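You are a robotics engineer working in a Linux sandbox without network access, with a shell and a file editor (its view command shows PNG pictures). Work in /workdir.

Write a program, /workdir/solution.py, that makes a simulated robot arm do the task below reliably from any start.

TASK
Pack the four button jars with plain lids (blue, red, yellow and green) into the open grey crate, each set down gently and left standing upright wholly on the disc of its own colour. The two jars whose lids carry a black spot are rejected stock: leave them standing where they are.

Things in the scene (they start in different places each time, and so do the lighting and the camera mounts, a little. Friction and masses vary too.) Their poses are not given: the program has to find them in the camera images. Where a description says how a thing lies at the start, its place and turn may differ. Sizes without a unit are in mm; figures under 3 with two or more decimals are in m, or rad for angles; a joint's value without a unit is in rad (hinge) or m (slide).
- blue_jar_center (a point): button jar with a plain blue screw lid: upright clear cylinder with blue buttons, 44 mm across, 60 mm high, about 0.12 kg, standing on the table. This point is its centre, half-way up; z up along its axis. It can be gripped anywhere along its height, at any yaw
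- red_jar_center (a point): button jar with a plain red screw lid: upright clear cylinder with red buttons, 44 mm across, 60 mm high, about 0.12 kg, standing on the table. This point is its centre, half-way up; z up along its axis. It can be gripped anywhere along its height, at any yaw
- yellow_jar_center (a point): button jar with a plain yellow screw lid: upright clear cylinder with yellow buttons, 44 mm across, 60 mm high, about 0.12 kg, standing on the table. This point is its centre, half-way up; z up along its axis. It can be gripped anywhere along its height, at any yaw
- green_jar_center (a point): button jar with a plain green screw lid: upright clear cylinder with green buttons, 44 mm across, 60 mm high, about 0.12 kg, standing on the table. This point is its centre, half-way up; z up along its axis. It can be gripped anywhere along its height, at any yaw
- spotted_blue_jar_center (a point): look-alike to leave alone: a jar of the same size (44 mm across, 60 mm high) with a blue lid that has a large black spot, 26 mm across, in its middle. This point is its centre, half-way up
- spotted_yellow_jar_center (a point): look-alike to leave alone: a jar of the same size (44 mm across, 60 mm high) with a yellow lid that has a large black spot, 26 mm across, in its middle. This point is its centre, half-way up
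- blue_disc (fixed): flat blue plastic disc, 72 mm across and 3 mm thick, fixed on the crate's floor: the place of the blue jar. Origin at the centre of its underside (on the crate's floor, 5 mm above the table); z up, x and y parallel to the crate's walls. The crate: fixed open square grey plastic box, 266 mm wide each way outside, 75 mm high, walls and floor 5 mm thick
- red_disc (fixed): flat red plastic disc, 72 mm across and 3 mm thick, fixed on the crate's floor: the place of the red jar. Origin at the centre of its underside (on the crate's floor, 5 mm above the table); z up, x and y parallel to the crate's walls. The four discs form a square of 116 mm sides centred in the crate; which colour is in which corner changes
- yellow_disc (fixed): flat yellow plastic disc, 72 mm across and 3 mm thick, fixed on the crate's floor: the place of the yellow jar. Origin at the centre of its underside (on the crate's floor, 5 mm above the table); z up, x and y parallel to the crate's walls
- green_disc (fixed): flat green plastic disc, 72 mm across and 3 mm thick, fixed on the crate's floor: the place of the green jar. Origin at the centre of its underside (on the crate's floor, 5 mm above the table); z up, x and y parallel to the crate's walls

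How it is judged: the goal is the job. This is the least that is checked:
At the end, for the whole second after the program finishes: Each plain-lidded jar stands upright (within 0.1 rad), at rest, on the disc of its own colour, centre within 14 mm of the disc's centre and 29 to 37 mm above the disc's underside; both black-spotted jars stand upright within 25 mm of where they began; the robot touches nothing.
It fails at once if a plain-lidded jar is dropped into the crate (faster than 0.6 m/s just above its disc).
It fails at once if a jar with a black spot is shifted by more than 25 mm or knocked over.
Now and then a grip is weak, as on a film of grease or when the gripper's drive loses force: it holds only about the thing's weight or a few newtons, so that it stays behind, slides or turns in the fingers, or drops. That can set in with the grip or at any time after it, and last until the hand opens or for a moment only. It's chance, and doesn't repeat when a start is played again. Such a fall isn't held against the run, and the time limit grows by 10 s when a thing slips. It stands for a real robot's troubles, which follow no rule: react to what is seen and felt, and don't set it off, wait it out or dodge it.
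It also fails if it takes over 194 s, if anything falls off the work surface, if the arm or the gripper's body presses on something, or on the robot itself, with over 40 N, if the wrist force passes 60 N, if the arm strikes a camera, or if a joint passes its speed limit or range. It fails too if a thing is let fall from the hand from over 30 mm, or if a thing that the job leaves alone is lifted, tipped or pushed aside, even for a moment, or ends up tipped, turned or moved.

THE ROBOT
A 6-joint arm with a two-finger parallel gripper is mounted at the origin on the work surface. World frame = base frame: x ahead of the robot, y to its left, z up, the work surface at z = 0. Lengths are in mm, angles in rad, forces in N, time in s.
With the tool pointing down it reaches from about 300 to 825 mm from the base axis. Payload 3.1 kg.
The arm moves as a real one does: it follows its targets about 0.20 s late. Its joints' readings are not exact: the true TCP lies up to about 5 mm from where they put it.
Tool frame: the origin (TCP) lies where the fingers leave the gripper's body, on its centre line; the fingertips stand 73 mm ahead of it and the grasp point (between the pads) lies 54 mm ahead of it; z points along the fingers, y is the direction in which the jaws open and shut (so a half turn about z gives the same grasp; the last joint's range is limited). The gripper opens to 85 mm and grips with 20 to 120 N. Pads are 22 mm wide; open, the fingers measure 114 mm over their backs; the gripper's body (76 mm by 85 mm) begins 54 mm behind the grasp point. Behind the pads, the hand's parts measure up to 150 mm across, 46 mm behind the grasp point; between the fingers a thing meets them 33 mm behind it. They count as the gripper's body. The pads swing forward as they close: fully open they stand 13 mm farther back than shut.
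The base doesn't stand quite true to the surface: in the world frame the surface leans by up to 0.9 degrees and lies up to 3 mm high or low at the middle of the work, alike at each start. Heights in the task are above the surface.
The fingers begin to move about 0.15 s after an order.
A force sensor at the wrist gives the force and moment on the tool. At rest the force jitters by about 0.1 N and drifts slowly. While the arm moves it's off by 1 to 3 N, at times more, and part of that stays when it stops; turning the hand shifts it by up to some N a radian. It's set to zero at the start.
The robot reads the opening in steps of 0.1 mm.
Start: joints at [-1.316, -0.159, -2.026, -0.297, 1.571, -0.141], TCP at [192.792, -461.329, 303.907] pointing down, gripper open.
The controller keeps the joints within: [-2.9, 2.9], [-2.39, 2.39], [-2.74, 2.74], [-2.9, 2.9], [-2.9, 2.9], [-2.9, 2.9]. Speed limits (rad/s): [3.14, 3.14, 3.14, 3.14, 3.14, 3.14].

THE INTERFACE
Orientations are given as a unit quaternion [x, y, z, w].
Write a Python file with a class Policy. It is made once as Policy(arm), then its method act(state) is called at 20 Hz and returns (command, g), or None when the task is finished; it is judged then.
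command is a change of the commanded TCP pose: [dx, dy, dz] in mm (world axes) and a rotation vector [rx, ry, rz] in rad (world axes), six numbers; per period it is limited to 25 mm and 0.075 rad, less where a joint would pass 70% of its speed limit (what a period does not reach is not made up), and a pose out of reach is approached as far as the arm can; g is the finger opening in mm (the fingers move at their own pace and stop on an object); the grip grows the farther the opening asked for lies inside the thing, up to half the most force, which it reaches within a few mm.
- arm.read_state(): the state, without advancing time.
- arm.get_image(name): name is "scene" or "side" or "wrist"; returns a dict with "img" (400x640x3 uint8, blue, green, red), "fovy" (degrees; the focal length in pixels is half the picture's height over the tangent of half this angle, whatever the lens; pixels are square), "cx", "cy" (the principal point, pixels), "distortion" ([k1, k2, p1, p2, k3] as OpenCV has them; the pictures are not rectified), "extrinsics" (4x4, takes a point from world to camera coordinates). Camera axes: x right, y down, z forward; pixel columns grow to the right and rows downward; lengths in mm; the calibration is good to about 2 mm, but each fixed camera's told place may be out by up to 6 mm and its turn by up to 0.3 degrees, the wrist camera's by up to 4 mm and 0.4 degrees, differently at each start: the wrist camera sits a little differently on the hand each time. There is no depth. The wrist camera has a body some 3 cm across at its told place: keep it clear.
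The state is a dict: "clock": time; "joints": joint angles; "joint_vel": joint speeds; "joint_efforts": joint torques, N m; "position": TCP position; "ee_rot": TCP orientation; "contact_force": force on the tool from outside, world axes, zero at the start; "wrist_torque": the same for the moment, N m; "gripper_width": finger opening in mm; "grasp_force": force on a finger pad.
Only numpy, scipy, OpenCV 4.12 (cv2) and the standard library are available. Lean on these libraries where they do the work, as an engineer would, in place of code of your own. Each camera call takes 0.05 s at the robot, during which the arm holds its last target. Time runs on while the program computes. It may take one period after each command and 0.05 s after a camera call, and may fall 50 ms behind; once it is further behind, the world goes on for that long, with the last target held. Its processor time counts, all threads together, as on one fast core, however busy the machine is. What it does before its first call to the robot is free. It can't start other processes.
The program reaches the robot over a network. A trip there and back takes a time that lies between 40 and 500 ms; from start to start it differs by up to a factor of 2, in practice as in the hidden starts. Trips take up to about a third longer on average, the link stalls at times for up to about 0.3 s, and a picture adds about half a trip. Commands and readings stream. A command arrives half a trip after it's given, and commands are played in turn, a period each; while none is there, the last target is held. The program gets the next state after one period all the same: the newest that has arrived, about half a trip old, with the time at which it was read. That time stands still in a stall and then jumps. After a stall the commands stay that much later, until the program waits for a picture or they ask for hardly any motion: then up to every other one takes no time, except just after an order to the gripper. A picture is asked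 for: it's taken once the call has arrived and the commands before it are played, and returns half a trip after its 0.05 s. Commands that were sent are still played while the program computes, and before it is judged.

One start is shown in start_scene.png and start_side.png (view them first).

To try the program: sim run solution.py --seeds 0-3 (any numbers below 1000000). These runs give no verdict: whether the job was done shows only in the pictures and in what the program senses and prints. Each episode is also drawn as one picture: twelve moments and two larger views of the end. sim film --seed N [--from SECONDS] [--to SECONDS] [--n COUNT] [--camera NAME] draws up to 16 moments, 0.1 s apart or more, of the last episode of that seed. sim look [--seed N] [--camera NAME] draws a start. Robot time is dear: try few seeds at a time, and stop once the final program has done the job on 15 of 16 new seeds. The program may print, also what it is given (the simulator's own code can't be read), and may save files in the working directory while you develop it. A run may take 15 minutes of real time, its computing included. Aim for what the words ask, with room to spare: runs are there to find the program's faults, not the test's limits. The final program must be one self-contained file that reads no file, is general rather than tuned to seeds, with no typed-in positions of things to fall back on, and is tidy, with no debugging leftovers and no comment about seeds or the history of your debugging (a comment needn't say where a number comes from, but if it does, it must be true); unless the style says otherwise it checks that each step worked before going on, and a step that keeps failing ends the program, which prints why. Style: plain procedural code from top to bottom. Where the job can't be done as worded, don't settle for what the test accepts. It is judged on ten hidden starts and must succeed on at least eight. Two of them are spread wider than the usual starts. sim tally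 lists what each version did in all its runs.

View /workdir/start_scene.png

View /workdir/start_side.png

```bash
cd /workdir; ls -la; sim --help; sim run --help; sim look --help; sim film --help; nproc; python3 -c "import cv2,scipy,numpy;print(cv2.__version__,scipy.__version__,numpy.__version__)"
```

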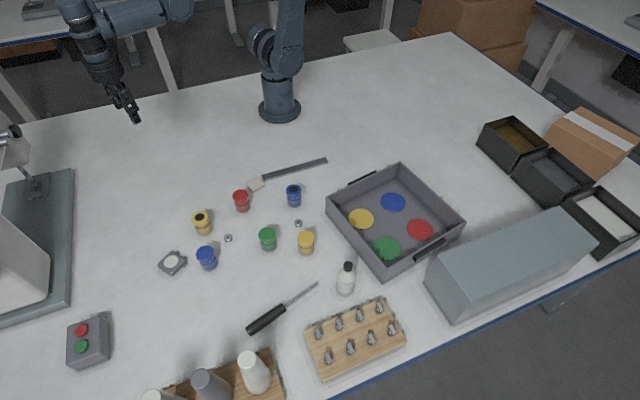

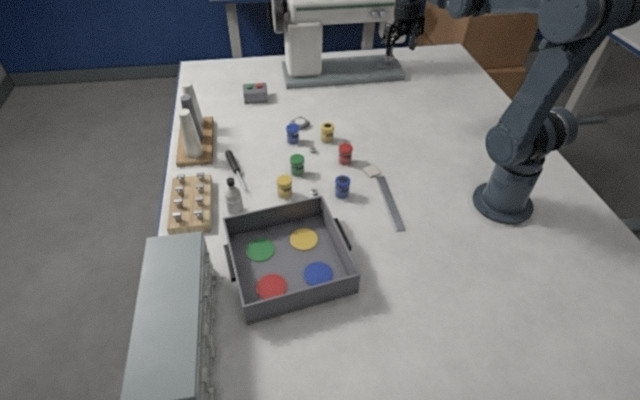

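```text
total 684
drwxr-xr-x  3 agent agent   4096 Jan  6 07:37 .
drwxr-xr-x 23 root  root    4096 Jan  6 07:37 ..
drwxr-xr-x  2 agent agent   4096 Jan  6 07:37 pics
-rw-r--r--  1 agent agent 358739 Jan  1  1970 start_scene.png
-rw-r--r--  1 agent agent 326416 Jan  1  1970 start_side.png
usage: sim [-h] {run,look,film,tally} ...

positional arguments:
  {run,look,film,tally}

options:
  -h, --help            show this help message and exit
usage: sim run [-h] [--seeds SEEDS] [--film] program

positional arguments:
  program

options:
  -h, --help     show this help message and exit
  --seeds SEEDS
  --film
usage: sim look [-h] [--seed SEED] [--camera CAMERA]

options:
  -h, --help       show this help message and exit
  --seed SEED
  --camera CAMERA
usage: sim film [-h] [--seed SEED] [--from START] [--to STOP] [--n N]
                [--camera CAMERA]

options:
  -h, --help       show this help message and exit
  --seed SEED
  --from START
  --to STOP
  --n N
  --camera CAMERA
4
4.12.0 1.16.1 2.3.5
```

```bash
cd /workdir; for s in 1 2 3 4 5 6; do sim look --seed $s; done; sim look --seed 1 --camera wrist; ls pics
```

```text
picture: /workdir/pics/look_1.png
picture: /workdir/pics/look_2.png
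picture: /workdir/pics/look_3.png
picture: /workdir/pics/look_4.png
picture: /workdir/pics/look_5.png
picture: /workdir/pics/look_6.png
picture: /workdir/pics/look_7.png
look_1.png
look_2.png
look_3.png
look_4.png
look_5.png
look_6.png
look_7.png
```

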